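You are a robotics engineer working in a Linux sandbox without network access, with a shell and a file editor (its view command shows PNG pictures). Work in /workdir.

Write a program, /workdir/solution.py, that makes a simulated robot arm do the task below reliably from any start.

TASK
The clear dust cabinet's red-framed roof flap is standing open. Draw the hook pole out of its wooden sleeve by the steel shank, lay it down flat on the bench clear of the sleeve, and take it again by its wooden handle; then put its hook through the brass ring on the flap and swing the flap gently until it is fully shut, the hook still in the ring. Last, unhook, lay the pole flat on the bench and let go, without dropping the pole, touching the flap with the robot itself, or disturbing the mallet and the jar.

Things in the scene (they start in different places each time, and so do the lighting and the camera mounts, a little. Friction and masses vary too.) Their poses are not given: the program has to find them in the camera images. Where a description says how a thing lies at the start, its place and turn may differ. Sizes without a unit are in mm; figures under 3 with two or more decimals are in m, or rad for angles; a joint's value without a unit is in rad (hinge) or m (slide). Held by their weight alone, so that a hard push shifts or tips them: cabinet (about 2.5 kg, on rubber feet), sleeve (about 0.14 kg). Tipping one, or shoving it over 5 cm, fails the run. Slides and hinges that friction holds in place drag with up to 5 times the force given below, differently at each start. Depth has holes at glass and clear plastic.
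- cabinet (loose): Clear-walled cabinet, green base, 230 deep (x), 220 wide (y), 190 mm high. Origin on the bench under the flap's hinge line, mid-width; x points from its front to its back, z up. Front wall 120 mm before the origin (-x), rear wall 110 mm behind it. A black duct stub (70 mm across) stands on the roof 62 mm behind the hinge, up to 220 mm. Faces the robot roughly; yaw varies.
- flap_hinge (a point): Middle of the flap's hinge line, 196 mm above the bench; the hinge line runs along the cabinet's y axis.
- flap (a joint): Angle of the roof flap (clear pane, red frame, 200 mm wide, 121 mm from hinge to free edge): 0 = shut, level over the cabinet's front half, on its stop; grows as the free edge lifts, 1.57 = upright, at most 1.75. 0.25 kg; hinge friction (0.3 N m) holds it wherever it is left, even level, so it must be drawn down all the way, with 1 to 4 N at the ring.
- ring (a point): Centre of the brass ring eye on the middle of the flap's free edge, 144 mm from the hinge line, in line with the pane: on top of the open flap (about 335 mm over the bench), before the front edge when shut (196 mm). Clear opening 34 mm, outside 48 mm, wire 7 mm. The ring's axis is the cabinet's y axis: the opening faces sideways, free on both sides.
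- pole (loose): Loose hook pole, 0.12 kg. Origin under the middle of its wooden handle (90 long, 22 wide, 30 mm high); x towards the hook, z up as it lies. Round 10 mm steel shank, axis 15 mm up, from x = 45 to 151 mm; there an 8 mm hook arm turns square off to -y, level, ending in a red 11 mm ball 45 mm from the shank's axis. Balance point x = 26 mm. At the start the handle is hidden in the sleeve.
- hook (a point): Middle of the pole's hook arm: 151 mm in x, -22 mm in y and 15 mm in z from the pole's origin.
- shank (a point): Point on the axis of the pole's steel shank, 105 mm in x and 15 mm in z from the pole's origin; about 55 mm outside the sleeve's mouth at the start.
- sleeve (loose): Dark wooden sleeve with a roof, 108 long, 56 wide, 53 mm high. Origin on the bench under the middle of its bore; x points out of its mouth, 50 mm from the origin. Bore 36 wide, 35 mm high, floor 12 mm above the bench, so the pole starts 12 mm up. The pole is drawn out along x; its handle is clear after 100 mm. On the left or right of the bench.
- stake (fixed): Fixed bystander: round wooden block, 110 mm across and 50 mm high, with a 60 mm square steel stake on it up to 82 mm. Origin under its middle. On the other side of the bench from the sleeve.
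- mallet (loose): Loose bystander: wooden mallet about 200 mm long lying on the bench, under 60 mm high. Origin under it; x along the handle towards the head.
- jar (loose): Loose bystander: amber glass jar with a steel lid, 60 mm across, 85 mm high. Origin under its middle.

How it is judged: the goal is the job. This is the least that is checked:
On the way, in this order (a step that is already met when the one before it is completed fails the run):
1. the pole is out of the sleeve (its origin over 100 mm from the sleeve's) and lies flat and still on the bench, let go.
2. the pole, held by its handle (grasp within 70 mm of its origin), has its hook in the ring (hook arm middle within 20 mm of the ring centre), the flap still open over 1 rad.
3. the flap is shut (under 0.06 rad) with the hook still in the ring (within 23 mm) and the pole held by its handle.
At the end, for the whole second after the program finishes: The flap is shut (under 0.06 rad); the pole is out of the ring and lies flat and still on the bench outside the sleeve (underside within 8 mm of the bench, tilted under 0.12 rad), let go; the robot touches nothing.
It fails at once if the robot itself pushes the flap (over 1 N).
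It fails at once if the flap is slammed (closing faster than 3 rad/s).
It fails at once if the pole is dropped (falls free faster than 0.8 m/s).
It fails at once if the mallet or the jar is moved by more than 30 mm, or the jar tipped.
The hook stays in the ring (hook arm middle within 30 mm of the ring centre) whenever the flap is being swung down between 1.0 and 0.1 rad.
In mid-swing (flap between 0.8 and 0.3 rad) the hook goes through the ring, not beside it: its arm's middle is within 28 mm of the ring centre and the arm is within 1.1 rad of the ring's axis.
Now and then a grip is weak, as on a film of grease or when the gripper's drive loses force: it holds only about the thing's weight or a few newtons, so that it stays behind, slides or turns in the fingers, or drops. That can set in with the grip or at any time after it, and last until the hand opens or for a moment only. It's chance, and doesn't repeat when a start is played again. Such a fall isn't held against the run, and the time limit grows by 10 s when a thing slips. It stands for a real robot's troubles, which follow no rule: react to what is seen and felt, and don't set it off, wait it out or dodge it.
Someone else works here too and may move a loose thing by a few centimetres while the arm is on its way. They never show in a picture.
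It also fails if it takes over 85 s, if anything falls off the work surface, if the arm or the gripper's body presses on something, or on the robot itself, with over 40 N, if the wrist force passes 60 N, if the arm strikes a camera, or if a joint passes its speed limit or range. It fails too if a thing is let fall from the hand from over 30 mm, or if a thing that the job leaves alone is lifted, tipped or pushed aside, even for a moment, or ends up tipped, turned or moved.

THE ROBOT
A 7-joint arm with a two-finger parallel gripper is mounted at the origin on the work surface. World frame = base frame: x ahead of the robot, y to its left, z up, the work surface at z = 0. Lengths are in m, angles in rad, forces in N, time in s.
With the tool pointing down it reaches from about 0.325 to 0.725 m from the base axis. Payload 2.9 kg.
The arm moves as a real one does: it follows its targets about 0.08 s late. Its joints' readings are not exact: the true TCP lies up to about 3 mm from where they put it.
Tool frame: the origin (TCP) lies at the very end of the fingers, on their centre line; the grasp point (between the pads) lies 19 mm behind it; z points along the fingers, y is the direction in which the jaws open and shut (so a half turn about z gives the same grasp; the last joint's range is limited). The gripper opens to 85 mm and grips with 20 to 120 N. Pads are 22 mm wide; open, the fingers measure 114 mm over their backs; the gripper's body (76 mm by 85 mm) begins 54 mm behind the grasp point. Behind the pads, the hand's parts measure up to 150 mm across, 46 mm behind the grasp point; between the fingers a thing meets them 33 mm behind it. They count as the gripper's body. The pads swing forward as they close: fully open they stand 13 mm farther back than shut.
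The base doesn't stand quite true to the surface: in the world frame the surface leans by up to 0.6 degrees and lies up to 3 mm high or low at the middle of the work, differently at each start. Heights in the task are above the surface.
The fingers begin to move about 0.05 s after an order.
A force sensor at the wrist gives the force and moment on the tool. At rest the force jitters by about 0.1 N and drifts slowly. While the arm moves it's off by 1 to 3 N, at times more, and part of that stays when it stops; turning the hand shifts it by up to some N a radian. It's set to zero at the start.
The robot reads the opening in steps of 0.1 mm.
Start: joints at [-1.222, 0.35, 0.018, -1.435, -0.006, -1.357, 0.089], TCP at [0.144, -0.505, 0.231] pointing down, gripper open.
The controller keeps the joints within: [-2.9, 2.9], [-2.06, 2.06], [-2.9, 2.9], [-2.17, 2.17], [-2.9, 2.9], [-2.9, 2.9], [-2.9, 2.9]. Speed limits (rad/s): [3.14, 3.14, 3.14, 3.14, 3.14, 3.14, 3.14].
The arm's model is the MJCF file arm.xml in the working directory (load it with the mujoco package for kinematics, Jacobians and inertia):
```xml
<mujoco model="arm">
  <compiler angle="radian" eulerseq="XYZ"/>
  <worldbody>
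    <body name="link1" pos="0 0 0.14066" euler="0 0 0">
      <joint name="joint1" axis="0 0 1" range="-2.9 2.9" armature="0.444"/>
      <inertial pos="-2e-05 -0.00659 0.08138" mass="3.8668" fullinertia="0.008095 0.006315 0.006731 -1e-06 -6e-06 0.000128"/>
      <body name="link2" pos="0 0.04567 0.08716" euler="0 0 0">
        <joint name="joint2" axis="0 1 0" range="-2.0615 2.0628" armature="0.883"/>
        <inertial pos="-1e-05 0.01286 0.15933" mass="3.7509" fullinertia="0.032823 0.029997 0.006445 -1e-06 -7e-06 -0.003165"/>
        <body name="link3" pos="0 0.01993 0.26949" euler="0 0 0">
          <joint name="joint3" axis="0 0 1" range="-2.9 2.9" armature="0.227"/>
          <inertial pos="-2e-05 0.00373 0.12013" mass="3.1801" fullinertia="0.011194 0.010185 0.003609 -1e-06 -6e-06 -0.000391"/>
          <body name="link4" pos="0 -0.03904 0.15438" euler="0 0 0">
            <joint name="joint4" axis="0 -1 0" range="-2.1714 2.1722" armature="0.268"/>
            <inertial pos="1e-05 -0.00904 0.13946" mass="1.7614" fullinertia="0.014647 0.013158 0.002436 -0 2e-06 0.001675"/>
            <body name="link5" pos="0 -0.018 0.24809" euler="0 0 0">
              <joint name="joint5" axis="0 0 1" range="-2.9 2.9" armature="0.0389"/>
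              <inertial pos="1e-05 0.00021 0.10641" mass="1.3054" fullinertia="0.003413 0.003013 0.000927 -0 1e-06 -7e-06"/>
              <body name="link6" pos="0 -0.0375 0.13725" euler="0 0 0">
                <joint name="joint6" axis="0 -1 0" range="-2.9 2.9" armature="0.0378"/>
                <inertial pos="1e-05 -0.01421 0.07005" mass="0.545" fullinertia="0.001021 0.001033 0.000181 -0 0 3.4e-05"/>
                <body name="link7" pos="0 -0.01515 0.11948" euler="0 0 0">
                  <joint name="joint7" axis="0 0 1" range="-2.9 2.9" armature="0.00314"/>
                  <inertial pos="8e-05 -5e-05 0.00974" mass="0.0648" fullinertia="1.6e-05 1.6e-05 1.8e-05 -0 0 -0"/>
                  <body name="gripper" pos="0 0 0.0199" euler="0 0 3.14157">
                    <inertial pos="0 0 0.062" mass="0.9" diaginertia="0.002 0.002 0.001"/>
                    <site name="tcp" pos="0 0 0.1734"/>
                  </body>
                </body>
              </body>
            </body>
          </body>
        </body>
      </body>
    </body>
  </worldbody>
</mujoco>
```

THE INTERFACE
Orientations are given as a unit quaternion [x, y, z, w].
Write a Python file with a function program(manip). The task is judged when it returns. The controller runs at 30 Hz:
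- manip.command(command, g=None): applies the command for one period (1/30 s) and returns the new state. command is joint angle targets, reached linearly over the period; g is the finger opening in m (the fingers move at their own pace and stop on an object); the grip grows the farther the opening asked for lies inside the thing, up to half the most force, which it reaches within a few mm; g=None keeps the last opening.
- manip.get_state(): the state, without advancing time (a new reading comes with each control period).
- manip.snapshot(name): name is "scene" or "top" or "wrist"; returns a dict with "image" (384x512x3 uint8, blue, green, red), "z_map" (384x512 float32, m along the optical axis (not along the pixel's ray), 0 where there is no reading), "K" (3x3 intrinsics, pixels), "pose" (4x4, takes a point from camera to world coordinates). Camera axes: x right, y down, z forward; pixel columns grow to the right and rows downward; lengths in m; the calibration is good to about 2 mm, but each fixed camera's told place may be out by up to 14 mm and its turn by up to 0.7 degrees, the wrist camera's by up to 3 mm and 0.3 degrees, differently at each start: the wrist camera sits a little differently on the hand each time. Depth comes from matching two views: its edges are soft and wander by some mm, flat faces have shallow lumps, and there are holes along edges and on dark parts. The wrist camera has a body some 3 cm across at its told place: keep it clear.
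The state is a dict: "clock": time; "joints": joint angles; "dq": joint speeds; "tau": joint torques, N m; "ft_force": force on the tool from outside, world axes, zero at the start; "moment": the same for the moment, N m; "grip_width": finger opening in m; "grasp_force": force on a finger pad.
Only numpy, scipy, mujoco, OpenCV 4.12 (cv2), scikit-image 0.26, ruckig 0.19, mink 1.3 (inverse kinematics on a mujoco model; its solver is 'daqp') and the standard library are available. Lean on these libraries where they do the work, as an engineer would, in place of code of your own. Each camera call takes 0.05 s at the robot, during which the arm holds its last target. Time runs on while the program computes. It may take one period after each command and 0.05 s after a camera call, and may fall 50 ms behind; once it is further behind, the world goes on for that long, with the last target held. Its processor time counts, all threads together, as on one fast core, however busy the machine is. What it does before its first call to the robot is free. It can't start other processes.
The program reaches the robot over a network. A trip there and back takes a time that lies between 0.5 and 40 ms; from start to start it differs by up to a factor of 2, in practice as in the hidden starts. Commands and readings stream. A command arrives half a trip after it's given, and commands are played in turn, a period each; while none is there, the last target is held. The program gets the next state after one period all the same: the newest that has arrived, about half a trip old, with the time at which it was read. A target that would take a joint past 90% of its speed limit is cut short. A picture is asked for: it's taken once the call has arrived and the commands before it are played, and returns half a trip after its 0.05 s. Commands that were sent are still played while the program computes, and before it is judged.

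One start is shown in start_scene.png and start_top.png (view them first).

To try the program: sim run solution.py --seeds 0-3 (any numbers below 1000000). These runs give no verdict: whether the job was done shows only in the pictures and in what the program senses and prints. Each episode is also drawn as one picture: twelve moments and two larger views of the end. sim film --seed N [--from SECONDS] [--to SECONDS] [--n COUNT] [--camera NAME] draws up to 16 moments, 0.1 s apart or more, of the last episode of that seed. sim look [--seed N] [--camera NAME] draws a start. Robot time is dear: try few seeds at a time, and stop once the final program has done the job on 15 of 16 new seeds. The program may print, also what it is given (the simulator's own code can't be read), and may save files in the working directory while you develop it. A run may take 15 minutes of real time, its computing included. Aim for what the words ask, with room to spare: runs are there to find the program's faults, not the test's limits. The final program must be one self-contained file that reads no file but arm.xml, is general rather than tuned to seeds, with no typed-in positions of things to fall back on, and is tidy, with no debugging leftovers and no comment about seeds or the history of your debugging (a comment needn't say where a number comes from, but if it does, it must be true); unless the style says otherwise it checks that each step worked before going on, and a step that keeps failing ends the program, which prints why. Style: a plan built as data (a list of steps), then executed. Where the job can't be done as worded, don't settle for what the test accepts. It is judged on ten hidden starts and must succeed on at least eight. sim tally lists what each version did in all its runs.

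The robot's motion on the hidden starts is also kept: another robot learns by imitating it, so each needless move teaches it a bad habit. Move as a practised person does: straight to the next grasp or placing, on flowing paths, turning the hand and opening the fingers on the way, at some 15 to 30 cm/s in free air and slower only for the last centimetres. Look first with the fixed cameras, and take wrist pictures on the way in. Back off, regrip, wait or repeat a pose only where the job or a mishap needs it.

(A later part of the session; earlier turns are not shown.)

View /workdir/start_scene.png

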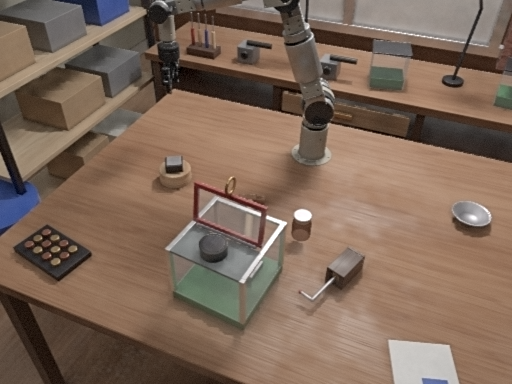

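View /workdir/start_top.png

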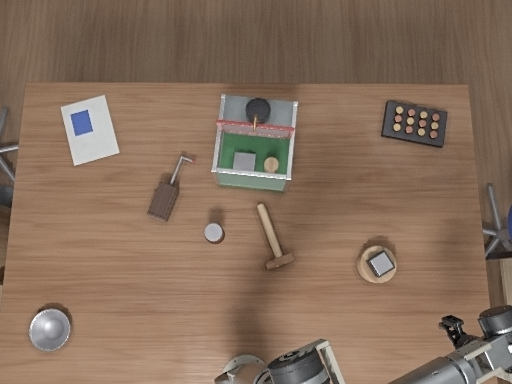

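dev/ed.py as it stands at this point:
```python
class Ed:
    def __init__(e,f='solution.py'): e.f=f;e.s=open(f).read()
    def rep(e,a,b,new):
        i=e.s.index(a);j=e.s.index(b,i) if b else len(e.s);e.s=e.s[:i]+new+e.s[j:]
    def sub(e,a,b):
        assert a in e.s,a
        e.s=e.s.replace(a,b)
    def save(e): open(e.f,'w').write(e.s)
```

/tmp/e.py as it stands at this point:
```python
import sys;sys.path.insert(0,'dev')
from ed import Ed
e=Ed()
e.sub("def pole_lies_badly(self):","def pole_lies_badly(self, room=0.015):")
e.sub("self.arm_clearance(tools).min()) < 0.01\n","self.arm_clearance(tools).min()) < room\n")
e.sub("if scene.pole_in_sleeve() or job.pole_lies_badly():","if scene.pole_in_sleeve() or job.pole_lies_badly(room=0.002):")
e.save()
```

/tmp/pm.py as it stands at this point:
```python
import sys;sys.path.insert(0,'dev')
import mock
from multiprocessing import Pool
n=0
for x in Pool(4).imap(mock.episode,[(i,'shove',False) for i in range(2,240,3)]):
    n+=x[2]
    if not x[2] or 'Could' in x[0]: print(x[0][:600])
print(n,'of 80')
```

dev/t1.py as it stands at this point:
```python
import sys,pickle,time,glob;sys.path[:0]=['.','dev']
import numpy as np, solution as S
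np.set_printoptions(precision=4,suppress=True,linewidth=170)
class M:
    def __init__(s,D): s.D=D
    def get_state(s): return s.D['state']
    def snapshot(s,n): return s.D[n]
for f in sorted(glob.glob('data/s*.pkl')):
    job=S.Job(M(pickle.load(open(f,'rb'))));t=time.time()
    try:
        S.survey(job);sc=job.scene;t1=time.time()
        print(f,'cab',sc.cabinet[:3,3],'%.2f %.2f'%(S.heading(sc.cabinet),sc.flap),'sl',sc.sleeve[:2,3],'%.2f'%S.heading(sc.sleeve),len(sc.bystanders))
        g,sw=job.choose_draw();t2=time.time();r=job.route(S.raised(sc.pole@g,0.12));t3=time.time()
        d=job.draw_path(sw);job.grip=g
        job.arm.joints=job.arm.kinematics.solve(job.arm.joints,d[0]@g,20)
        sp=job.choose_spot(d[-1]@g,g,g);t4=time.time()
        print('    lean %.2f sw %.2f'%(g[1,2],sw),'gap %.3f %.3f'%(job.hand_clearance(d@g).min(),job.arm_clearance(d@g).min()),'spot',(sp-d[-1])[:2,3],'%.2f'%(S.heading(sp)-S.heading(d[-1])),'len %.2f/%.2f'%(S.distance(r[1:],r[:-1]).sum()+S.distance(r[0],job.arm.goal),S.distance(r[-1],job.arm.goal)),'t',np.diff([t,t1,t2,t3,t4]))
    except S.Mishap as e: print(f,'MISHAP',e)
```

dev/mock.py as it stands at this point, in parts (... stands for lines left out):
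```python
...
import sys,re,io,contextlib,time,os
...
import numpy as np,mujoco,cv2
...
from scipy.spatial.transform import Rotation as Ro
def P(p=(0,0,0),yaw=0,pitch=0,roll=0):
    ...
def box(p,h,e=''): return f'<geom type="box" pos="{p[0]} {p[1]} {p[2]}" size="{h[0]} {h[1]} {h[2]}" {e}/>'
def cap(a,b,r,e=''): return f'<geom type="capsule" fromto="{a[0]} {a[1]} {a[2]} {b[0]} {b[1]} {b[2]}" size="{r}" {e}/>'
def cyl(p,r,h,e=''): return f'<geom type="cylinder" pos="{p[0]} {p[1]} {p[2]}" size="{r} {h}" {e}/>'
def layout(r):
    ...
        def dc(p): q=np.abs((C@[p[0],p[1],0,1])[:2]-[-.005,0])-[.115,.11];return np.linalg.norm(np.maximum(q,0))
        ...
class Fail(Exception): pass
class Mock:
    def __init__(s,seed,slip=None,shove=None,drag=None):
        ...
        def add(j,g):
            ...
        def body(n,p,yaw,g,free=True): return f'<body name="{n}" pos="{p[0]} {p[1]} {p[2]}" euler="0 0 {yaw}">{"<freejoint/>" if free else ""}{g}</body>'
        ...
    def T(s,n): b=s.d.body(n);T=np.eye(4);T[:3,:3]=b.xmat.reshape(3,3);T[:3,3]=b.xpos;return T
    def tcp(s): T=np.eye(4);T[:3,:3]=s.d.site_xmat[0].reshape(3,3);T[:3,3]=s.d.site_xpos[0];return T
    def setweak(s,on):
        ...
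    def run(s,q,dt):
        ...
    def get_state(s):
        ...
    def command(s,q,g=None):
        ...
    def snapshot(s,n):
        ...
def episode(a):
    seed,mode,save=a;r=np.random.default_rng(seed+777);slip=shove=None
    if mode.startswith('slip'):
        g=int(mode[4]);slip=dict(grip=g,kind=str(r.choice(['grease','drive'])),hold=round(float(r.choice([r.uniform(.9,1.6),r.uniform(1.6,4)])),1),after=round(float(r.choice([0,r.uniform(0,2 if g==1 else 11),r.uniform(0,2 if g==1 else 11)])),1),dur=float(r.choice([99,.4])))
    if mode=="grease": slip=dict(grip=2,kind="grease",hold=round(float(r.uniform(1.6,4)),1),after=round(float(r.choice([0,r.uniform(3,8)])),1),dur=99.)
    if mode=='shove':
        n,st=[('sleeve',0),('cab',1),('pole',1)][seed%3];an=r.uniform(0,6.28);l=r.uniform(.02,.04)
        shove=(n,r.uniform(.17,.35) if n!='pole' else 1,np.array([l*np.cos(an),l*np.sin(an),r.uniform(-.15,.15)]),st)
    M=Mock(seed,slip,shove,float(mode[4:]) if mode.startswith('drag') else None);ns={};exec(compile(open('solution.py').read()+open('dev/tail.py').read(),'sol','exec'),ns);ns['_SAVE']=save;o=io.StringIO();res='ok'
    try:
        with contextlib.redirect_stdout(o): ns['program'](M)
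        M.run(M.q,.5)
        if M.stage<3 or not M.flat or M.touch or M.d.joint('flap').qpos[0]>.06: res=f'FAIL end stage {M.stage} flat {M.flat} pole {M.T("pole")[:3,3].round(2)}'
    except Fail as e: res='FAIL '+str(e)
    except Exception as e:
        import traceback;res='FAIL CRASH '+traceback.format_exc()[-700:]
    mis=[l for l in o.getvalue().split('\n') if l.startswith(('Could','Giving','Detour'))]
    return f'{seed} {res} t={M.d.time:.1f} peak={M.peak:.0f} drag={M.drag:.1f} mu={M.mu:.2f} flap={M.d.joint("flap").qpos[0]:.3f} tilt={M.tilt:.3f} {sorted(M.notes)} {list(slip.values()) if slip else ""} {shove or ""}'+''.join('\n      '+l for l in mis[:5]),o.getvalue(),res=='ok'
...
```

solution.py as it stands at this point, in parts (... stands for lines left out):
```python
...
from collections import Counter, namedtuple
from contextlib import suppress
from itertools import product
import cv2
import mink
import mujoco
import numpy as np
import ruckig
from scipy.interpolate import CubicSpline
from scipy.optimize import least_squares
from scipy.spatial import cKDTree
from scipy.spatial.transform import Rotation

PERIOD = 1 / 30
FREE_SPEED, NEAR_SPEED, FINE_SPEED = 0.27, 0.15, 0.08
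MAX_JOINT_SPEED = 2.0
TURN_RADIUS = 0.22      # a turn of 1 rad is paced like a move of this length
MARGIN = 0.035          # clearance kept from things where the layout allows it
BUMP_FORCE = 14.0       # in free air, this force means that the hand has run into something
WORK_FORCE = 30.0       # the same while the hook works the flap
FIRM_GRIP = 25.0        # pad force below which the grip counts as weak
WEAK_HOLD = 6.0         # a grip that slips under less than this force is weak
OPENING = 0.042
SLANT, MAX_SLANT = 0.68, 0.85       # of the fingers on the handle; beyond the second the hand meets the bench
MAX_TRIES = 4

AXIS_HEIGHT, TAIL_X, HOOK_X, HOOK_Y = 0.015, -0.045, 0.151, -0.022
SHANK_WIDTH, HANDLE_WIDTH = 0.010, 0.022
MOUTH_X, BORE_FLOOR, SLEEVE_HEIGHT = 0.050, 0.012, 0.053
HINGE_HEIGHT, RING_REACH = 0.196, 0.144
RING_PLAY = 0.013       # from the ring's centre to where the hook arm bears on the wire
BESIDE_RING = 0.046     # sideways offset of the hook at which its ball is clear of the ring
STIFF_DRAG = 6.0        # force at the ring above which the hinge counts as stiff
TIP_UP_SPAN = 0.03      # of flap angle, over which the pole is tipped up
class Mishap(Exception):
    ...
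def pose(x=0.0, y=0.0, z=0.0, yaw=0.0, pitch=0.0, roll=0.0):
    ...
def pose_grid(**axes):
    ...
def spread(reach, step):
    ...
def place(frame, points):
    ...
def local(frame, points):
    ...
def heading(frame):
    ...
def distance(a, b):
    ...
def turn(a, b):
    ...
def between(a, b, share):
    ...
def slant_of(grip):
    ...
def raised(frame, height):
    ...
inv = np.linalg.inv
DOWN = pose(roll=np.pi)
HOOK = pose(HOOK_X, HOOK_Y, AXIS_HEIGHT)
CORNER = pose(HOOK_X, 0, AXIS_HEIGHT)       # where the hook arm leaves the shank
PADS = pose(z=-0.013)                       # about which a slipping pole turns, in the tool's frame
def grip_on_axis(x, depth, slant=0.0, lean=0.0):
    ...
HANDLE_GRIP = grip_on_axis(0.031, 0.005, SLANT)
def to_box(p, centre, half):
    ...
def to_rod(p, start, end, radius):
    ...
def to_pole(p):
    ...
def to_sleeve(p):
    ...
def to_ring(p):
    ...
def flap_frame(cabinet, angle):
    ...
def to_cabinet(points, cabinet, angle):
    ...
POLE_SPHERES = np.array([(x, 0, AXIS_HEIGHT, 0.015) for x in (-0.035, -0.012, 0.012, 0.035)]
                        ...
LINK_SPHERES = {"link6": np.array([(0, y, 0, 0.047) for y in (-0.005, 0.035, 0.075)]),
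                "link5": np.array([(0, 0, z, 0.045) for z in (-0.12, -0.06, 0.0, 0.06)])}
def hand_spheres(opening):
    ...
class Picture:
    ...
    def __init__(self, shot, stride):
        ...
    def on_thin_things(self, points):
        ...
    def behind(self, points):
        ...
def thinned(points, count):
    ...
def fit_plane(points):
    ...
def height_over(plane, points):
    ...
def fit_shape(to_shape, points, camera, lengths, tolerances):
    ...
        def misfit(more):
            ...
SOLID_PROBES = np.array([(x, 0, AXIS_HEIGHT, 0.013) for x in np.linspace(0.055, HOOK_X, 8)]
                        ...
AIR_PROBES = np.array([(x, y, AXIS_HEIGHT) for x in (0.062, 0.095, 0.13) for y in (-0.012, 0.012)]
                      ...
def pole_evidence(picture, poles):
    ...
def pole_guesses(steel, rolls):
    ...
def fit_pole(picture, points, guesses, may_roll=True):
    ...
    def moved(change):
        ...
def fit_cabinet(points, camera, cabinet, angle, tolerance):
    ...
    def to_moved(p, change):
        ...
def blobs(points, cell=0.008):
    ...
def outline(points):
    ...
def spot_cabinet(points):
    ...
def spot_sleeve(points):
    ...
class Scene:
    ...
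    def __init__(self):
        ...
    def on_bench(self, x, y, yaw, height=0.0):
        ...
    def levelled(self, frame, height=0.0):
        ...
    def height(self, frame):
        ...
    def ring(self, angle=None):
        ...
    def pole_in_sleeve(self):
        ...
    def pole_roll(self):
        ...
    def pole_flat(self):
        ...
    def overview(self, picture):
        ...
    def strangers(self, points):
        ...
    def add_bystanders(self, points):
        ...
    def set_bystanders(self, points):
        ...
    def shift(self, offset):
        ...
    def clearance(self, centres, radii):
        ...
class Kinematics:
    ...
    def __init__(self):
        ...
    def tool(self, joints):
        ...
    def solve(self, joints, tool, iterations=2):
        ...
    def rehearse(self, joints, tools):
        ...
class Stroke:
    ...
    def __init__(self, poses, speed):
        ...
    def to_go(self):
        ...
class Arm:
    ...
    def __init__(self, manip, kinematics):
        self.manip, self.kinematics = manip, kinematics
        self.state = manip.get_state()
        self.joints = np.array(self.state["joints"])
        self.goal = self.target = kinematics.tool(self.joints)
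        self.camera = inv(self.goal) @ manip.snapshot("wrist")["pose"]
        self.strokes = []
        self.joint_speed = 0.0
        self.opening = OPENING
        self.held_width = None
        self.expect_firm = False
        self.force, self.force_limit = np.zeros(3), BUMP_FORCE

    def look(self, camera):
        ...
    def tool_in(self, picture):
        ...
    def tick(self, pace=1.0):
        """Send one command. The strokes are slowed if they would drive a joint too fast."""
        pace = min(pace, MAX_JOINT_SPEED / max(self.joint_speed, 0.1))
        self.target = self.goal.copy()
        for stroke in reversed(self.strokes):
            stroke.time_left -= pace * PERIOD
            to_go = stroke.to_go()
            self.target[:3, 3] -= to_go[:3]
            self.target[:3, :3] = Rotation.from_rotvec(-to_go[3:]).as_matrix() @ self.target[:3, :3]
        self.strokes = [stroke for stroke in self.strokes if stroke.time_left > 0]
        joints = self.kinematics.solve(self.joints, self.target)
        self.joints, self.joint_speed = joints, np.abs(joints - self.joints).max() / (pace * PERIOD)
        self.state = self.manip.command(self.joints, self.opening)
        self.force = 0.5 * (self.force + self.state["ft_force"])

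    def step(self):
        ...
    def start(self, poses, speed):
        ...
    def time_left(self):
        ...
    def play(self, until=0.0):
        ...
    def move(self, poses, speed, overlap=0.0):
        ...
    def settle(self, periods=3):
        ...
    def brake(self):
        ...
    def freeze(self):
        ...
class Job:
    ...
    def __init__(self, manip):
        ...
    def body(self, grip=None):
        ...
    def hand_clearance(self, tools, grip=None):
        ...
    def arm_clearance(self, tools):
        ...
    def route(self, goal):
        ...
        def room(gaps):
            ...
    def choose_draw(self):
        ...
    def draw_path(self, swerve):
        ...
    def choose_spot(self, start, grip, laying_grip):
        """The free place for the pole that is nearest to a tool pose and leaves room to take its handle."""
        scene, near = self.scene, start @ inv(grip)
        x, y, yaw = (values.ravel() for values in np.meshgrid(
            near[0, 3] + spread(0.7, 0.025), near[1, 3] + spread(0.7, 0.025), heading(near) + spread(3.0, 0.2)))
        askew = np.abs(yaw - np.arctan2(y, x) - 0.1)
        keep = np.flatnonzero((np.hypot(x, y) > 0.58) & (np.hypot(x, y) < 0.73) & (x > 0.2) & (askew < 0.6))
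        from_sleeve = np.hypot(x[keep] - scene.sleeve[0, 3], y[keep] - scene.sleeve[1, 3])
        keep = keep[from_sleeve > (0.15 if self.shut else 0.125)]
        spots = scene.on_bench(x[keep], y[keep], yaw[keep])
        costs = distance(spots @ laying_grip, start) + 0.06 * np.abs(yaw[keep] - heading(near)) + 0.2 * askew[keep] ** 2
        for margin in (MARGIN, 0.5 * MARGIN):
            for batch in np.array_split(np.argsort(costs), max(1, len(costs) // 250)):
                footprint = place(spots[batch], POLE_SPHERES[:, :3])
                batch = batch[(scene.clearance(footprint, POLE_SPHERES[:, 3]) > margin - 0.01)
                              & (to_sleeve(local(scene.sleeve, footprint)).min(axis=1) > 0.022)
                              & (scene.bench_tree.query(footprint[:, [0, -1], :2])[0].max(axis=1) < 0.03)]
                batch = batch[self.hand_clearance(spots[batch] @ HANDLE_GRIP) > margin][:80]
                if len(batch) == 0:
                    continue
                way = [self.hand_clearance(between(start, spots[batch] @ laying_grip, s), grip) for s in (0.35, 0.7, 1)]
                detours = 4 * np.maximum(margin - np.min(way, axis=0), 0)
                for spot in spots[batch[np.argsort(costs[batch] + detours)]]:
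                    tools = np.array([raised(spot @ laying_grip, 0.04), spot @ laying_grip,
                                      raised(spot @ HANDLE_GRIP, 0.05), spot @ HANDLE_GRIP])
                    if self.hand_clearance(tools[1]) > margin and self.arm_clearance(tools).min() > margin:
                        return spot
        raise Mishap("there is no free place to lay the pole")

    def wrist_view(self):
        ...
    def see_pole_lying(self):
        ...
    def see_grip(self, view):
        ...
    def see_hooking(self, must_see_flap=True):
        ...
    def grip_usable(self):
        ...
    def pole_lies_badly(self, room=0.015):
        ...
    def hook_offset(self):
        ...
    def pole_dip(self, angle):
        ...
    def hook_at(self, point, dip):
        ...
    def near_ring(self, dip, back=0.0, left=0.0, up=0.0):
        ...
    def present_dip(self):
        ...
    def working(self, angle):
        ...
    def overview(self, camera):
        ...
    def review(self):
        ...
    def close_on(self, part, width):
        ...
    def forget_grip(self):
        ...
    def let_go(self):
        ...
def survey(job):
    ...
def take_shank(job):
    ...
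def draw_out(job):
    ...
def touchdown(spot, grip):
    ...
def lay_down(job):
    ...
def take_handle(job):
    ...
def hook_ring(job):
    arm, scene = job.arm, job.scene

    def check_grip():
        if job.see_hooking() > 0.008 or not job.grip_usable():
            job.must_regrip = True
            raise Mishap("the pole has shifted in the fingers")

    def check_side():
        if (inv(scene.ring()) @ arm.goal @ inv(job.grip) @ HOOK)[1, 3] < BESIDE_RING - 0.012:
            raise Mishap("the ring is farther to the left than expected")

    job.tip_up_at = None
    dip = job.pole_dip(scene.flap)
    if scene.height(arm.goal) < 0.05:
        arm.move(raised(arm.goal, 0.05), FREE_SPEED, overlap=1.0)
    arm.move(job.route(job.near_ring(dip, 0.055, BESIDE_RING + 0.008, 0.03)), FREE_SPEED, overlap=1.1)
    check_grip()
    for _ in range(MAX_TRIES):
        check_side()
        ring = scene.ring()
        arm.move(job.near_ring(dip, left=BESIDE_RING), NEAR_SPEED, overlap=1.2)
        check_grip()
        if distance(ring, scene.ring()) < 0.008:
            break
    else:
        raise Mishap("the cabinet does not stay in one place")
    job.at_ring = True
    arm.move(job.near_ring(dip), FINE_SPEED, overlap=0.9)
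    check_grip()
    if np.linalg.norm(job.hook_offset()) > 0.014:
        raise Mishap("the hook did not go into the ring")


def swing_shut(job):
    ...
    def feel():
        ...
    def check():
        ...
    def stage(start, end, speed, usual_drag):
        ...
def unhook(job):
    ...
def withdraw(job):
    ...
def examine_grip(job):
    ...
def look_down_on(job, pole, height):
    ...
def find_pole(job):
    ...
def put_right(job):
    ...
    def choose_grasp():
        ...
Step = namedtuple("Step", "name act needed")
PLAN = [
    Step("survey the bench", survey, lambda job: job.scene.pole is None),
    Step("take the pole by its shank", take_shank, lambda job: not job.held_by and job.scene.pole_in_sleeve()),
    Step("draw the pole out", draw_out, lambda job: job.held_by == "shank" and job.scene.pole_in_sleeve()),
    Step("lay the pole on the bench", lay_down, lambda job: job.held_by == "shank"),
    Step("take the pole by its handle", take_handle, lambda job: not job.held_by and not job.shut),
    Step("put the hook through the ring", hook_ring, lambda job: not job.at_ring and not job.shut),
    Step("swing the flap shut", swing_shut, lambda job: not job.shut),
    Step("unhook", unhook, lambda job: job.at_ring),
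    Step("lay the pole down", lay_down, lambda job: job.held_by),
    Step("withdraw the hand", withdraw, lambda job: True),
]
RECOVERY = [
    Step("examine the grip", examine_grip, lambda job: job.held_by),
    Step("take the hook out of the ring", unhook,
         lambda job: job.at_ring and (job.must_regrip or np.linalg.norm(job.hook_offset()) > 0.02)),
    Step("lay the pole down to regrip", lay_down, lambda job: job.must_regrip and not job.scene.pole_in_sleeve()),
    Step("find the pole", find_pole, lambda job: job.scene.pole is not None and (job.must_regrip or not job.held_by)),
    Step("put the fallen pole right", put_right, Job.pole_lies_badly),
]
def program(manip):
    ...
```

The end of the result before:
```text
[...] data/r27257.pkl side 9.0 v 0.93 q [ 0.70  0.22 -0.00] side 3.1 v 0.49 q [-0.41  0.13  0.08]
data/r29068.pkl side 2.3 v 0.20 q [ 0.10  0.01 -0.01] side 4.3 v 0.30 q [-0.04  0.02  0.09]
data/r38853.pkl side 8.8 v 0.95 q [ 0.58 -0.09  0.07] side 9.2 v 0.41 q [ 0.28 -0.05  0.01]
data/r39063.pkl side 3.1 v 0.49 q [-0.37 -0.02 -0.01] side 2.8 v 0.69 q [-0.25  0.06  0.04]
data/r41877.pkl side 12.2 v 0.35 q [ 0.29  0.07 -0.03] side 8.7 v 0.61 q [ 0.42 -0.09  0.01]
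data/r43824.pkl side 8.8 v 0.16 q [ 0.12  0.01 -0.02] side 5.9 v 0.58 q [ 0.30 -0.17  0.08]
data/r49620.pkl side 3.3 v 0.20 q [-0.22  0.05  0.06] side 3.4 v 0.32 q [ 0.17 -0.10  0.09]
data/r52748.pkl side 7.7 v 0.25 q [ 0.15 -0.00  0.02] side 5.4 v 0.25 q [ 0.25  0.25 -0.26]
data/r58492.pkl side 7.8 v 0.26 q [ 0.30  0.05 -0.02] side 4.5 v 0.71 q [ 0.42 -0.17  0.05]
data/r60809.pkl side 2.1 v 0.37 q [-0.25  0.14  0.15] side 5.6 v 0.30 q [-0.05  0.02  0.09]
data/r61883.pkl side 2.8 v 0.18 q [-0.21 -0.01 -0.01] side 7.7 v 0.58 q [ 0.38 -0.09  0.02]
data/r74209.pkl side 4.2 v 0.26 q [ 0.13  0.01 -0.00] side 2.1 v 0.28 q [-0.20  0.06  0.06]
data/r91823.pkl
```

```bash
cd /workdir && python - <<'E'
import sys,pickle,glob;sys.path[:0]=['.','dev']
import numpy as np,solution as S
np.set_printoptions(precision=2,suppress=True,linewidth=220,floatmode='fixed')
K=S.Kinematics()
for k in ('41877','43824'):
    log,_=pickle.load(open(f'data/r{k}.pkl','rb'))
    print(k)
    for i,(s,st,q,g) in enumerate(log):
        if s.startswith('take the pole by its h'):
            T=K.tool(q);A=K.tool(np.array(st['joints']))
            print('%.2f z %.0f side %5.1f'%(st['clock'],A[2,3]*1e3,(A-T)[:3,3]@T[:3,1]*1e3),'v',(q-log[i-1][2])*30,'err',((st['joints']-q)*1e3).round())
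E
```

```text
41877
7.02 z 13 side   0.9 v [-0.00 -0.11  0.00  0.10 -0.00 -0.21  0.00] err [ -2.00  20.00  -0.00 -11.00   1.00  24.00   1.00]
7.05 z 17 side   1.1 v [-0.00 -0.13 -0.01  0.03  0.01 -0.13 -0.01] err [-2.00 21.00  0.00 -9.00  1.00 21.00  1.00]
7.08 z 21 side   1.4 v [-0.00 -0.18 -0.02 -0.10  0.03  0.01 -0.02] err [-2.00 22.00  1.00 -2.00 -1.00 14.00  2.00]
7.12 z 26 side   1.6 v [-0.00 -0.26 -0.03 -0.31  0.06  0.23 -0.04] err [-3.00 26.00  2.00 11.00 -2.00  1.00  3.00]
7.15 z 31 side   1.9 v [-0.00 -0.36 -0.05 -0.58  0.09  0.51 -0.06] err [ -3.00  31.00   3.00  31.00  -6.00 -19.00   4.00]
7.18 z 35 side   2.2 v [-0.01 -0.48 -0.06 -0.86  0.12  0.80 -0.08] err [ -3.00  40.00   5.00  58.00 -10.00 -45.00   6.00]
7.22 z 40 side   2.5 v [-0.02 -0.59 -0.05 -1.11  0.15  1.06 -0.11] err [ -2.00  49.00   7.00  85.00 -15.00 -73.00   8.00]
7.25 z 42 side   2.8 v [-0.03 -0.69 -0.04 -1.33  0.17  1.31 -0.14] err [ -1.00  59.00   8.00 111.00 -20.00 -99.00  11.00]
7.28 z 44 side   2.6 v [-0.05 -0.78 -0.03 -1.52  0.19  1.53 -0.17] err [   0.00   69.00    8.00  134.00  -23.00 -124.00   13.00]
7.32 z 44 side   2.1 v [-0.08 -0.86 -0.01 -1.67  0.21  1.73 -0.21] err [   2.00   79.00    7.00  154.00  -25.00 -148.00   17.00]
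7.35 z 45 side   1.4 v [-0.10 -0.90  0.02 -1.77  0.24  1.89 -0.24] err [   5.00   87.00    6.00  170.00  -27.00 -169.00   20.00]
7.38 z 45 side   0.7 v [-0.14 -0.91  0.06 -1.81  0.26  1.99 -0.28] err [   8.00   92.00    3.00  182.00  -29.00 -185.00   24.00]
7.42 z 46 side  -0.2 v [-0.17 -0.89  0.10 -1.80  0.28  2.03 -0.33] err [  13.00   93.00   -1.00  188.00  -32.00 -199.00   28.00]
7.45 z 46 side  -1.0 v [-0.21 -0.84  0.15 -1.72  0.29  2.00 -0.36] err [  18.00   92.00   -6.00  188.00  -33.00 -207.00   32.00]
7.48 z 47 side  -1.6 v [-0.24 -0.79  0.19 -1.66  0.31  1.98 -0.40] err [  23.00   88.00  -12.00  185.00  -36.00 -209.00   36.00]
7.52 z 48 side  -2.0 v [-0.29 -0.75  0.24 -1.61  0.35  1.98 -0.46] err [  28.00   84.00  -17.00  181.00  -38.00 -210.00   40.00]
7.55 z 49 side  -1.4 v [-0.34 -0.71  0.30 -1.57  0.40  1.98 -0.53] err [  33.00   79.00  -23.00  176.00  -42.00 -210.00   45.00]
7.58 z 50 side  -0.6 v [-0.41 -0.67  0.38 -1.52  0.45  1.96 -0.60] err [  37.00   75.00  -30.00  171.00  -46.00 -209.00   52.00]
7.62 z 51 side  -0.3 v [-0.49 -0.62  0.47 -1.45  0.49  1.92 -0.68] err [  44.00   70.00  -37.00  166.00  -50.00 -208.00   58.00]
7.65 z 51 side  -0.3 v [-0.59 -0.58  0.59 -1.41  0.55  1.91 -0.77] err [  52.00   65.00  -47.00  160.00  -55.00 -206.00   66.00]
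7.77 z 52 side   1.4 v [-0.71 -0.53  0.72 -1.34  0.58  1.85 -0.85] err [ 30.00  24.00 -32.00  70.00 -32.00 -98.00  36.00]
7.80 z 53 side   4.2 v [-0.71 -0.41  0.75 -1.09  0.48  1.51 -0.74] err [  45.00   32.00  -51.00   94.00  -44.00 -128.00   53.00]
7.83 z 53 side   5.6 v [-0.72 -0.33  0.78 -0.94  0.40  1.32 -0.67] err [  56.00   35.00  -65.00  104.00  -48.00 -138.00   61.00]
7.87 z 54 side   5.5 v [-0.70 -0.24  0.77 -0.80  0.31  1.14 -0.56] err [  62.00   31.00  -73.00  102.00  -45.00 -135.00   60.00]
7.90 z 53 side   4.8 v [-0.65 -0.14  0.73 -0.67  0.19  0.98 -0.42] err [  64.00   25.00  -75.00   93.00  -38.00 -126.00   53.00]
7.93 z 53 side   4.1 v [-0.56 -0.05  0.64 -0.54  0.06  0.82 -0.26] err [  61.00   16.00  -72.00   81.00  -28.00 -113.00   42.00]
7.97 z 52 side   3.9 v [-0.43  0.02  0.50 -0.41 -0.06  0.65 -0.10] err [ 53.00   8.00 -65.00  68.00 -17.00 -98.00  28.00]
8.00 z 51 side   4.2 v [-0.30  0.07  0.36 -0.29 -0.16  0.48  0.04] err [ 43.00   0.00 -54.00  55.00  -6.00 -81.00  13.00]
8.03 z 50 side   5.0 v [-0.19  0.10  0.24 -0.19 -0.22  0.35  0.14] err [ 30.00  -5.00 -42.00  43.00   4.00 -66.00  -0.00]
8.07 z 47 side   6.5 v [-0.11  0.12  0.15 -0.13 -0.25  0.26  0.20] err [ 19.00  -9.00 -33.00  34.00  12.00 -53.00 -11.00]
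8.10 z 46 side   8.6 v [-0.07  0.13  0.11 -0.10 -0.26  0.22  0.22] err [ 11.00 -13.00 -28.00  26.00  20.00 -43.00 -18.00]
8.13 z 45 side  11.1 v [-0.06  0.13  0.10 -0.09 -0.26  0.22  0.23] err [  5.00 -18.00 -25.00  21.00  24.00 -38.00 -24.00]
8.17 z 44 side  12.2 v [-0.06  0.13  0.09 -0.09 -0.26  0.22  0.23] err [  2.00 -20.00 -22.00  20.00  25.00 -33.00 -26.00]
8.20 z 42 side  11.4 v [-0.05  0.13  0.08 -0.09 -0.26  0.22  0.23] err [  1.00 -22.00 -19.00  19.00  26.00 -31.00 -27.00]
8.23 z 39 side  10.2 v [-0.05  0.14  0.07 -0.09 -0.27  0.22  0.23] err [  0.00 -22.00 -16.00  17.00  26.00 -29.00 -27.00]
8.27 z 36 side   8.7 v [-0.04  0.14  0.07 -0.08 -0.27  0.22  0.23] err [  0.00 -22.00 -14.00  16.00  27.00 -28.00 -27.00]
8.30 z 32 side   7.5 v [-0.03  0.14  0.06 -0.08 -0.27  0.21  0.24] err [  0.00 -21.00 -12.00  14.00  27.00 -27.00 -27.00]
8.33 z 29 side   6.4 v [-0.03  0.12  0.05 -0.07 -0.27  0.19  0.24] err [  0.00 -20.00 -10.00  13.00  27.00 -25.00 -26.00]
8.37 z 26 side   5.4 v [-0.02  0.09  0.04 -0.06 -0.26  0.16  0.24] err [  0.00 -17.00  -9.00  12.00  27.00 -23.00 -26.00]
8.40 z 22 side   4.4 v [-0.02  0.06  0.03 -0.05 -0.25  0.11  0.24] err [  0.00 -14.00  -7.00  10.00  26.00 -19.00 -26.00]
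8.43 z 19 side   3.5 v [-0.01  0.03  0.02 -0.04 -0.23  0.07  0.23] err [  0.00 -10.00  -6.00   8.00  25.00 -15.00 -25.00]
8.47 z 17 side   2.8 v [-0.01  0.01  0.02 -0.03 -0.21  0.04  0.21] err [  0.00  -7.00  -5.00   7.00  24.00 -11.00 -24.00]
8.50 z 15 side   2.2 v [-0.01 -0.00  0.02 -0.03 -0.19  0.03  0.19] err [  0.00  -4.00  -4.00   6.00  22.00  -8.00 -22.00]
8.53 z 14 side   1.8 v [-0.01 -0.00  0.01 -0.03 -0.17  0.02  0.17] err [  0.00  -2.00  -3.00   5.00  20.00  -6.00 -20.00]
8.57 z 14 side   1.4 v [-0.01 -0.00  0.01 -0.02 -0.15  0.02  0.15] err [  0.00  -2.00  -3.00   4.00  18.00  -5.00 -18.00]
8.68 z 13 side   0.6 v [-0.01 -0.00  0.01 -0.02 -0.14  0.02  0.13] err [ 0.00 -1.00 -1.00  2.00  7.00 -2.00 -7.00]
8.71 z 13 side   0.6 v [-0.01 -0.00  0.01 -0.02 -0.12  0.02  0.12] err [  1.00  -1.00  -1.00   2.00   9.00  -2.00 -13.00]
8.74 z 14 side   0.7 v [-0.01 -0.00  0.01 -0.02 -0.11  0.01  0.11] err [  1.00  -1.00  -2.00   3.00  10.00  -2.00 -11.00]
8.78 z 13 side   0.5 v [-0.00 -0.00  0.01 -0.01 -0.10  0.01  0.09] err [  1.00  -1.00  -1.00   3.00  10.00  -1.00 -13.00]
43824
7.97 z 12 side   2.0 v [ 0.01 -0.09 -0.00  0.13  0.00 -0.21  0.06] err [  4.00  18.00  -0.00 -20.00   2.00  23.00  -6.00]
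8.01 z 16 side   1.0 v [ 0.01 -0.13 -0.02  0.03  0.01 -0.13  0.04] err [  5.00  20.00   1.00 -17.00   2.00  20.00  -5.00]
8.04 z 20 side   0.1 v [ 0.01 -0.21 -0.05 -0.19  0.03  0.04  0.00] err [ 5.00 23.00  3.00 -6.00  1.00 12.00 -3.00]
8.07 z 25 side  -0.2 v [ 0.01 -0.34 -0.09 -0.51  0.05  0.28 -0.05] err [ 5.00 30.00  6.00 15.00 -1.00 -3.00 -0.00]
8.11 z 30 side  -0.5 v [ 0.02 -0.50 -0.12 -0.89  0.07  0.59 -0.12] err [  3.00  40.00  10.00  45.00  -4.00 -25.00   5.00]
8.14 z 36 side  -1.0 v [ 0.03 -0.67 -0.15 -1.27  0.08  0.89 -0.18] err [  1.00  54.00  14.00  83.00  -6.00 -53.00  11.00]
8.18 z 40 side  -0.8 v [ 0.04 -0.81 -0.16 -1.58  0.07  1.15 -0.22] err [ -1.00  67.00  17.00 120.00  -9.00 -81.00  17.00]
8.21 z 42 side   0.0 v [ 0.05 -0.92 -0.16 -1.82  0.06  1.37 -0.25] err [  -3.00   80.00   19.00  152.00  -11.00 -107.00   21.00]
8.24 z 43 side   0.9 v [ 0.06 -1.02 -0.15 -2.01  0.04  1.57 -0.26] err [  -6.00   93.00   19.00  178.00  -10.00 -131.00   24.00]
8.28 z 44 side   2.1 v [ 0.08 -1.09 -0.14 -2.14  0.01  1.75 -0.26] err [  -9.00  103.00   19.00  200.00   -8.00 -153.00   26.00]
8.31 z 44 side   3.6 v [ 0.10 -1.13 -0.12 -2.21 -0.01  1.88 -0.25] err [ -14.00  111.00   18.00  215.00   -6.00 -171.00   27.00]
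8.34 z 45 side   5.3 v [ 0.12 -1.12 -0.10 -2.21 -0.04  1.97 -0.22] err [ -18.00  115.00   17.00  224.00   -4.00 -186.00   26.00]
8.38 z 45 side   6.6 v [ 0.14 -1.09 -0.08 -2.16 -0.07  2.03 -0.18] err [ -20.00  116.00   14.00  227.00   -4.00 -197.00   24.00]
8.41 z 46 side   6.6 v [ 0.15 -1.03 -0.06 -2.07 -0.10  2.04 -0.13] err [ -22.00  114.00   12.00  225.00   -2.00 -204.00   20.00]
8.44 z 47 side   5.2 v [ 0.16 -0.97 -0.05 -1.96 -0.13  2.04 -0.08] err [ -23.00  109.00   11.00  219.00    4.00 -210.00   16.00]
8.47 z 48 side   3.1 v [ 0.18 -0.90 -0.04 -1.86 -0.16  2.04 -0.02] err [ -24.00  102.00   10.00  210.00   12.00 -215.00   11.00]
8.51 z 48 side   1.8 v [ 0.20 -0.82 -0.05 -1.76 -0.20  2.05  0.04] err [ -25.00   95.00    9.00  201.00   17.00 -216.00    6.00]
8.54 z 49 side   1.0 v [ 0.23 -0.74 -0.06 -1.66 -0.24  2.06  0.10] err [ -27.00   87.00    9.00  191.00   21.00 -217.00   -0.00]
8.57 z 49 side   0.4 v [ 0.27 -0.66 -0.08 -1.56 -0.29  2.07  0.18] err [ -29.00   79.00   10.00  181.00   25.00 -218.00   -7.00]
8.61 z 50 side  -0.3 v [ 0.31 -0.57 -0.11 -1.46 -0.34  2.07  0.27] err [ -31.00   70.00   12.00  171.00   30.00 -219.00  -16.00]
8.64 z 50 side  -0.8 v [ 0.36 -0.47 -0.15 -1.35 -0.40  2.06  0.37] err [ -34.00   61.00   15.00  160.00   35.00 -219.00  -24.00]
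8.68 z 50 side  -1.4 v [ 0.41 -0.36 -0.21 -1.21 -0.47  2.01  0.47] err [ -38.00   50.00   19.00  148.00   41.00 -218.00  -34.00]
8.71 z 51 side  -1.9 v [ 0.46 -0.24 -0.28 -1.05 -0.52  1.90  0.56] err [ -42.00   39.00   25.00  134.00   47.00 -213.00  -43.00]
8.74 z 51 side  -2.3 v [ 0.49 -0.13 -0.35 -0.88 -0.55  1.74  0.63] err [ -46.00   28.00   31.00  119.00   52.00 -203.00  -52.00]
8.78 z 51 side  -2.9 v [ 0.51 -0.04 -0.40 -0.70 -0.55  1.53  0.66] err [ -49.00   17.00   37.00  102.00   55.00 -189.00  -59.00]
8.81 z 51 side  -3.8 v [ 0.49  0.03 -0.42 -0.54 -0.52  1.29  0.65] err [ -49.00    8.00   41.00   85.00   56.00 -170.00  -62.00]
8.93 z 50 side  -7.6 v [ 0.45  0.07 -0.40 -0.41 -0.46  1.06  0.59] err [-17.00  -2.00  25.00  27.00  25.00 -65.00 -28.00]
8.96 z 50 side  -7.3 v [ 0.33  0.07 -0.31 -0.31 -0.39  0.84  0.47] err [-24.00  -4.00  31.00  32.00  33.00 -80.00 -37.00]
8.99 z 52 side  -5.3 v [ 0.15  0.04 -0.13 -0.25 -0.34  0.64  0.29] err [-24.00  -6.00  28.00  33.00  36.00 -80.00 -36.00]
9.03 z 53 side  -3.3 v [-0.11 -0.02  0.13 -0.21 -0.29  0.44  0.06] err [-13.00  -5.00  14.00  32.00  35.00 -71.00 -25.00]
9.06 z 54 side  -2.1 v [-0.38 -0.09  0.41 -0.20 -0.25  0.28 -0.17] err [  6.00  -2.00  -6.00  30.00  32.00 -58.00  -8.00]
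9.09 z 55 side  -2.4 v [-0.58 -0.14  0.62 -0.19 -0.21  0.15 -0.36] err [ 28.00   2.00 -28.00  28.00  29.00 -44.00  11.00]
9.12 z 54 side  -4.2 v [-0.71 -0.16  0.74 -0.18 -0.16  0.06 -0.49] err [ 52.00   8.00 -50.00  26.00  24.00 -31.00  28.00]
9.16 z 53 side  -7.2 v [-0.75 -0.15  0.78 -0.16 -0.09  0.01 -0.57] err [ 69.00  12.00 -63.00  24.00  19.00 -22.00  43.00]
9.19 z 52 side  -7.9 v [-0.71 -0.14  0.74 -0.13 -0.02 -0.01 -0.60] err [ 76.00  13.00 -69.00  22.00  14.00 -15.00  53.00]
9.22 z 51 side  -7.0 v [-0.61 -0.11  0.63 -0.10  0.04 -0.02 -0.57] err [ 75.00  13.00 -69.00  20.00   7.00 -11.00  57.00]
9.26 z 52 side  -5.6 v [-0.46 -0.07  0.47 -0.07  0.09 -0.03 -0.49] err [ 68.00  11.00 -62.00  17.00   1.00  -8.00  56.00]
9.37 z 52 side   2.5 v [-0.26 -0.04  0.26 -0.03  0.13 -0.03 -0.37] err [ 14.00   3.00 -18.00   9.00  -4.00  -7.00  22.00]
9.40 z 53 side   7.4 v [-0.11 -0.00  0.11  0.00  0.15 -0.01 -0.25] err [ 13.00   2.00 -23.00   7.00  -9.00  -6.00  25.00]
9.43 z 52 side   9.5 v [-0.02  0.03  0.01  0.01  0.14  0.02 -0.17] err [  6.00  -0.00 -20.00   5.00 -14.00  -6.00  23.00]
9.47 z 52 side   8.8 v [ 0.01  0.07 -0.02  0.00  0.13  0.07 -0.13] err [  1.00  -3.00 -14.00   4.00 -17.00  -8.00  20.00]
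9.50 z 52 side   6.6 v [ 0.01  0.10 -0.01 -0.01  0.10  0.11 -0.11] err [ -1.00  -7.00  -8.00   4.00 -16.00 -11.00  17.00]
9.53 z 51 side   3.4 v [ 0.00  0.13 -0.00 -0.01  0.08  0.14 -0.10] err [ -2.00 -11.00  -2.00   4.00 -14.00 -14.00  14.00]
9.57 z 52 side  -0.3 v [-0.00  0.14  0.00 -0.02  0.06  0.15 -0.08] err [ -2.00 -15.00   3.00   4.00 -11.00 -16.00  11.00]
9.60 z 52 side  -3.1 v [-0.01  0.14  0.01 -0.02  0.04  0.16 -0.06] err [  2.00 -19.00   3.00   4.00  -9.00 -17.00   9.00]
9.63 z 50 side  -6.0 v [-0.01  0.14  0.01 -0.02  0.02  0.16 -0.05] err [  7.00 -21.00   2.00   5.00  -7.00 -17.00   7.00]
9.67 z 47 side  -8.8 v [-0.01  0.14  0.01 -0.02  0.01  0.16 -0.03] err [  9.00 -21.00   4.00   4.00  -5.00 -18.00   6.00]
9.70 z 44 side  -8.2 v [-0.01  0.14  0.01 -0.03 -0.00  0.16 -0.02] err [  9.00 -21.00   3.00   4.00  -3.00 -18.00   4.00]
9.73 z 41 side  -6.2 v [-0.01  0.14  0.02 -0.03 -0.01  0.16 -0.01] err [  7.00 -20.00   2.00   4.00  -2.00 -18.00   3.00]
9.77 z 38 side  -4.5 v [-0.01  0.14  0.02 -0.03 -0.02  0.16 -0.00] err [  5.00 -19.00   2.00   3.00  -0.00 -18.00   2.00]
9.80 z 34 side  -3.0 v [-0.02  0.14  0.02 -0.03 -0.03  0.16  0.00] err [  3.00 -19.00   1.00   3.00   1.00 -18.00   1.00]
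9.83 z 31 side  -1.6 v [-0.02  0.14  0.02 -0.03 -0.04  0.16  0.01] err [  2.00 -18.00   1.00   3.00   2.00 -18.00   0.00]
9.87 z 28 side  -0.4 v [-0.01  0.14  0.02 -0.02 -0.04  0.16  0.02] err [  0.00 -17.00  -0.00   3.00   4.00 -17.00  -1.00]
9.90 z 25 side   0.5 v [-0.01  0.13  0.02 -0.02 -0.05  0.15  0.02] err [ -0.00 -17.00  -1.00   3.00   5.00 -17.00  -1.00]
9.93 z 22 side   1.3 v [-0.01  0.11  0.01 -0.02 -0.05  0.12  0.03] err [ -1.00 -15.00  -1.00   2.00   7.00 -15.00  -2.00]
9.97 z 19 side   1.9 v [-0.01  0.07  0.01 -0.01 -0.05  0.09  0.04] err [ -2.00 -12.00  -1.00   2.00   8.00 -13.00  -4.00]
10.00 z 16 side   2.2 v [-0.00  0.04  0.01 -0.01 -0.05  0.05  0.04] err [ -2.00  -9.00  -1.00   2.00   9.00 -10.00  -4.00]
10.03 z 14 side   2.5 v [-0.00  0.01  0.00 -0.01 -0.04  0.02  0.04] err [-2.00 -6.00 -1.00  1.00  9.00 -7.00 -5.00]
10.07 z 12 side   2.5 v [-0.00  0.00  0.00 -0.01 -0.04  0.01  0.04] err [-3.00 -3.00 -1.00  1.00  8.00 -4.00 -5.00]
10.10 z 11 side   2.2 v [-0.00 -0.00  0.00 -0.00 -0.03  0.00  0.03] err [-2.00 -1.00 -1.00  0.00  7.00 -3.00 -4.00]
10.13 z 11 side   1.9 v [-0.00 -0.00  0.00 -0.00 -0.03  0.00  0.03] err [-2.00 -1.00 -1.00  0.00  6.00 -2.00 -4.00]
10.17 z 11 side   1.5 v [-0.00 -0.00  0.00 -0.00 -0.02  0.00  0.02] err [-2.00 -0.00 -0.00  0.00  5.00 -1.00 -4.00]
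10.28 z 11 side  -0.1 v [-0.00 -0.00  0.00 -0.00 -0.02  0.00  0.02] err [ 0.00 -0.00 -0.00  0.00  3.00 -0.00 -1.00]
10.31 z 11 side  -0.8 v [-0.00 -0.00  0.00 -0.00 -0.02  0.00  0.02] err [ 1.00 -0.00 -0.00  0.00  3.00 -0.00 -2.00]
10.34 z 11 side  -1.2 v [-0.00 -0.00  0.00 -0.00 -0.02  0.00  0.02] err [ 2.00 -0.00 -0.00  1.00  2.00  0.00 -1.00]
10.38 z 11 side  -1.7 v [-0.00 -0.00  0.00 -0.00 -0.01  0.00  0.01] err [ 3.00 -0.00 -0.00  1.00  2.00  1.00 -2.00]
```

```bash
cd /workdir && cp solution.py /tmp/sol_v33.py && cat > /tmp/e.py <<'E'
import sys;sys.path.insert(0,'dev')
from ed import Ed
e=Ed()
e.sub("MAX_JOINT_SPEED = 2.0\n","JOINT_SPEEDS = np.array([2, 2, 0.6, 2, 2, 2, 2])    # a quick swing of the elbow would throw the hand off its line\n")
e.sub("OPENING = 0.042","OPENING = 0.056")
e.sub("        self.joint_speed = 0.0\n","        self.strain = 0.0       # the fastest joint's share of its allowed speed, at full pace\n")
e.sub("pace = min(pace, MAX_JOINT_SPEED / max(self.joint_speed, 0.1))","pace = min(pace, 1 / max(self.strain, 0.1))")
e.sub("self.joints, self.joint_speed = joints, np.abs(joints - self.joints).max() / (pace * PERIOD)","self.joints, self.strain = joints, np.max(np.abs(joints - self.joints) / JOINT_SPEEDS) / (pace * PERIOD)")
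e.rep('''        """The free place for the pole that is nearest''','''        for margin in (MARGIN, 0.5 * MARGIN):''','''        """The free place for the pole that is nearest to a tool pose and leaves room to take its handle.

        The wrist is nearly straight at the handle, so a pole askew to the arm's plane needs a swing of the elbow.
        """
        scene, near = self.scene, start @ inv(grip)
        x, y, askew = np.meshgrid(near[0, 3] + spread(0.7, 0.025), near[1, 3] + spread(0.7, 0.025), spread(0.54, 0.18))
        from_sleeve = np.hypot(x - scene.sleeve[0, 3], y - scene.sleeve[1, 3])
        keep = (np.abs(np.hypot(x, y) - 0.655) < 0.075) & (x > 0.2) & (from_sleeve > (0.15 if self.shut else 0.125))
        x, y, askew = x[keep], y[keep], askew[keep]
        spots = scene.on_bench(x, y, np.arctan2(y, x) + ARM_PLANE_YAW + askew)
        costs = (distance(spots @ laying_grip, start) + 0.06 * np.abs(heading(spots) - heading(near))
                 + 0.25 * np.abs(askew))
''')
e.sub("MAX_TRIES = 4\n","ARM_PLANE_YAW = 0.07    # of the arm's plane, from the line between the base and the hand\nMAX_TRIES = 4\n")
e.sub('''    if np.linalg.norm(job.hook_offset()) > 0.014:
        raise Mishap("the hook did not go into the ring")''','''    if np.any(np.abs(job.hook_offset()) > (0.013, 0.021, 0.013)):      # the hook is still on its way in
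        raise Mishap("the hook did not go into the ring")''')
e.save()
E
python /tmp/e.py; cat > /tmp/pm.py <<'E'
import sys;sys.path.insert(0,'dev')
import mock,numpy as np,io,contextlib
from multiprocessing import Pool
def ep(seed):
    M=mock.Mock(seed);ns={};exec(compile(open(sys.argv[1]).read()+open('dev/tail.py').read(),'sol','exec'),ns);ns['_SAVE']=False
    Q=[];R=ns['_Rec'];c=R.command
    def cmd(s,q,g=None): Q.append((s.step,np.array(q)));return c(s,q,g)
    R.command=cmd;o=io.StringIO();res=''
    try:
        with contextlib.redirect_stdout(o): ns['program'](M)
    except Exception as e: res=str(e)
    q=np.array([a for s,a in Q if s.startswith('take the pole by its h')]);al=np.array([a for s,a in Q])
    return np.abs(np.diff(q[:,2])).sum(),np.abs(np.diff(q[:,2])).max()*30,np.abs(np.diff(al[:,2])).sum(),M.d.time,np.abs(np.diff(al,2,axis=0)).max()*900,o.getvalue().count('Could')+100*bool(res),o.getvalue().count('Detour')
r=np.array(Pool(4).map(ep,range(100,164)));np.set_printoptions(precision=2,suppress=True)
print('j3 travel regrip, j3 speed, j3 travel all, time, acc, mishaps, detours');print(np.percentile(r,[50,90,100],axis=0),r.mean(0))
E
python /tmp/pm.py /tmp/sol_v33.py; python /tmp/pm.py solution.py; python dev/t1.py | grep -v "^data.*cab"
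```

```text
j3 travel regrip, j3 speed, j3 travel all, time, acc, mishaps, detours
[[ 0.22  0.54  1.25 21.8  18.85  0.    0.  ]
 [ 0.46  1.26  1.71 23.63 25.62  0.    0.  ]
 [ 0.58  1.86  2.21 24.2  29.53  0.    1.  ]] [ 0.24  0.62  1.24 21.79 19.48  0.    0.03]
j3 travel regrip, j3 speed, j3 travel all, time, acc, mishaps, detours
[[ 0.06  0.1   0.74 22.02 19.03  0.    0.  ]
 [ 0.08  0.13  1.05 23.56 25.24  0.    0.  ]
 [ 0.28  0.65  1.26 24.2  29.54  0.    2.  ]] [ 0.06  0.11  0.75 22.02 19.38  0.    0.03]
    lean -0.00 sw 0.17 gap 0.037 0.075 spot [0.025 0.   ] 0.67 len 0.90/0.90 t [0.1615 0.0131 0.007  0.0267]
    lean -0.00 sw 0.00 gap 0.057 0.113 spot [0.025 0.025] -0.47 len 0.37/0.37 t [0.1412 0.0062 0.0073 0.0436]
    lean -0.30 sw 0.17 gap 0.037 0.139 spot [0.075 0.   ] 0.54 len 0.78/0.78 t [0.1502 0.0545 0.013  0.0373]
    lean 0.15 sw 0.00 gap 0.056 0.051 spot [0.025 0.   ] -0.74 len 0.55/0.55 t [0.1264 0.0284 0.0093 0.042 ]
    lean 0.43 sw -0.34 gap 0.034 0.107 spot [ 0.075 -0.05 ] -0.31 len 0.44/0.44 t [0.1298 0.0951 0.008  0.0402]
    lean 0.15 sw 0.00 gap 0.050 0.060 spot [0.025 0.05 ] -0.52 len 0.45/0.45 t [0.135  0.0245 0.0091 0.036 ]
    lean 0.30 sw -0.17 gap 0.038 0.063 spot [ 0.025 -0.025] -0.50 len 0.54/0.54 t [0.1218 0.0741 0.0081 0.0378]
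    lean -0.00 sw 0.17 gap 0.025 0.097 spot [0.075 0.   ] 0.58 len 0.84/0.83 t [0.1318 0.0112 0.0405 0.0333]
    lean -0.00 sw 0.00 gap 0.040 0.094 spot [0.05 0.  ] 0.32 len 0.79/0.79 t [0.1353 0.0053 0.0066 0.0305]
    lean -0.00 sw 0.00 gap 0.057 0.090 spot [ 0.025 -0.025] 0.43 len 1.01/1.00 t [0.1194 0.0066 0.0551 0.0374]
    lean -0.30 sw 0.17 gap 0.032 0.101 spot [0.025 0.   ] 0.39 len 0.78/0.78 t [0.1369 0.0479 0.008  0.0378]
    lean -0.00 sw 0.00 gap 0.057 0.125 spot [0.025 0.025] -0.79 len 0.35/0.35 t [0.1399 0.0053 0.0067 0.0304]
    lean -0.00 sw 0.00 gap 0.057 0.077 spot [0.025 0.   ] -0.21 len 0.39/0.39 t [0.1272 0.0037 0.0052 0.0363]
```

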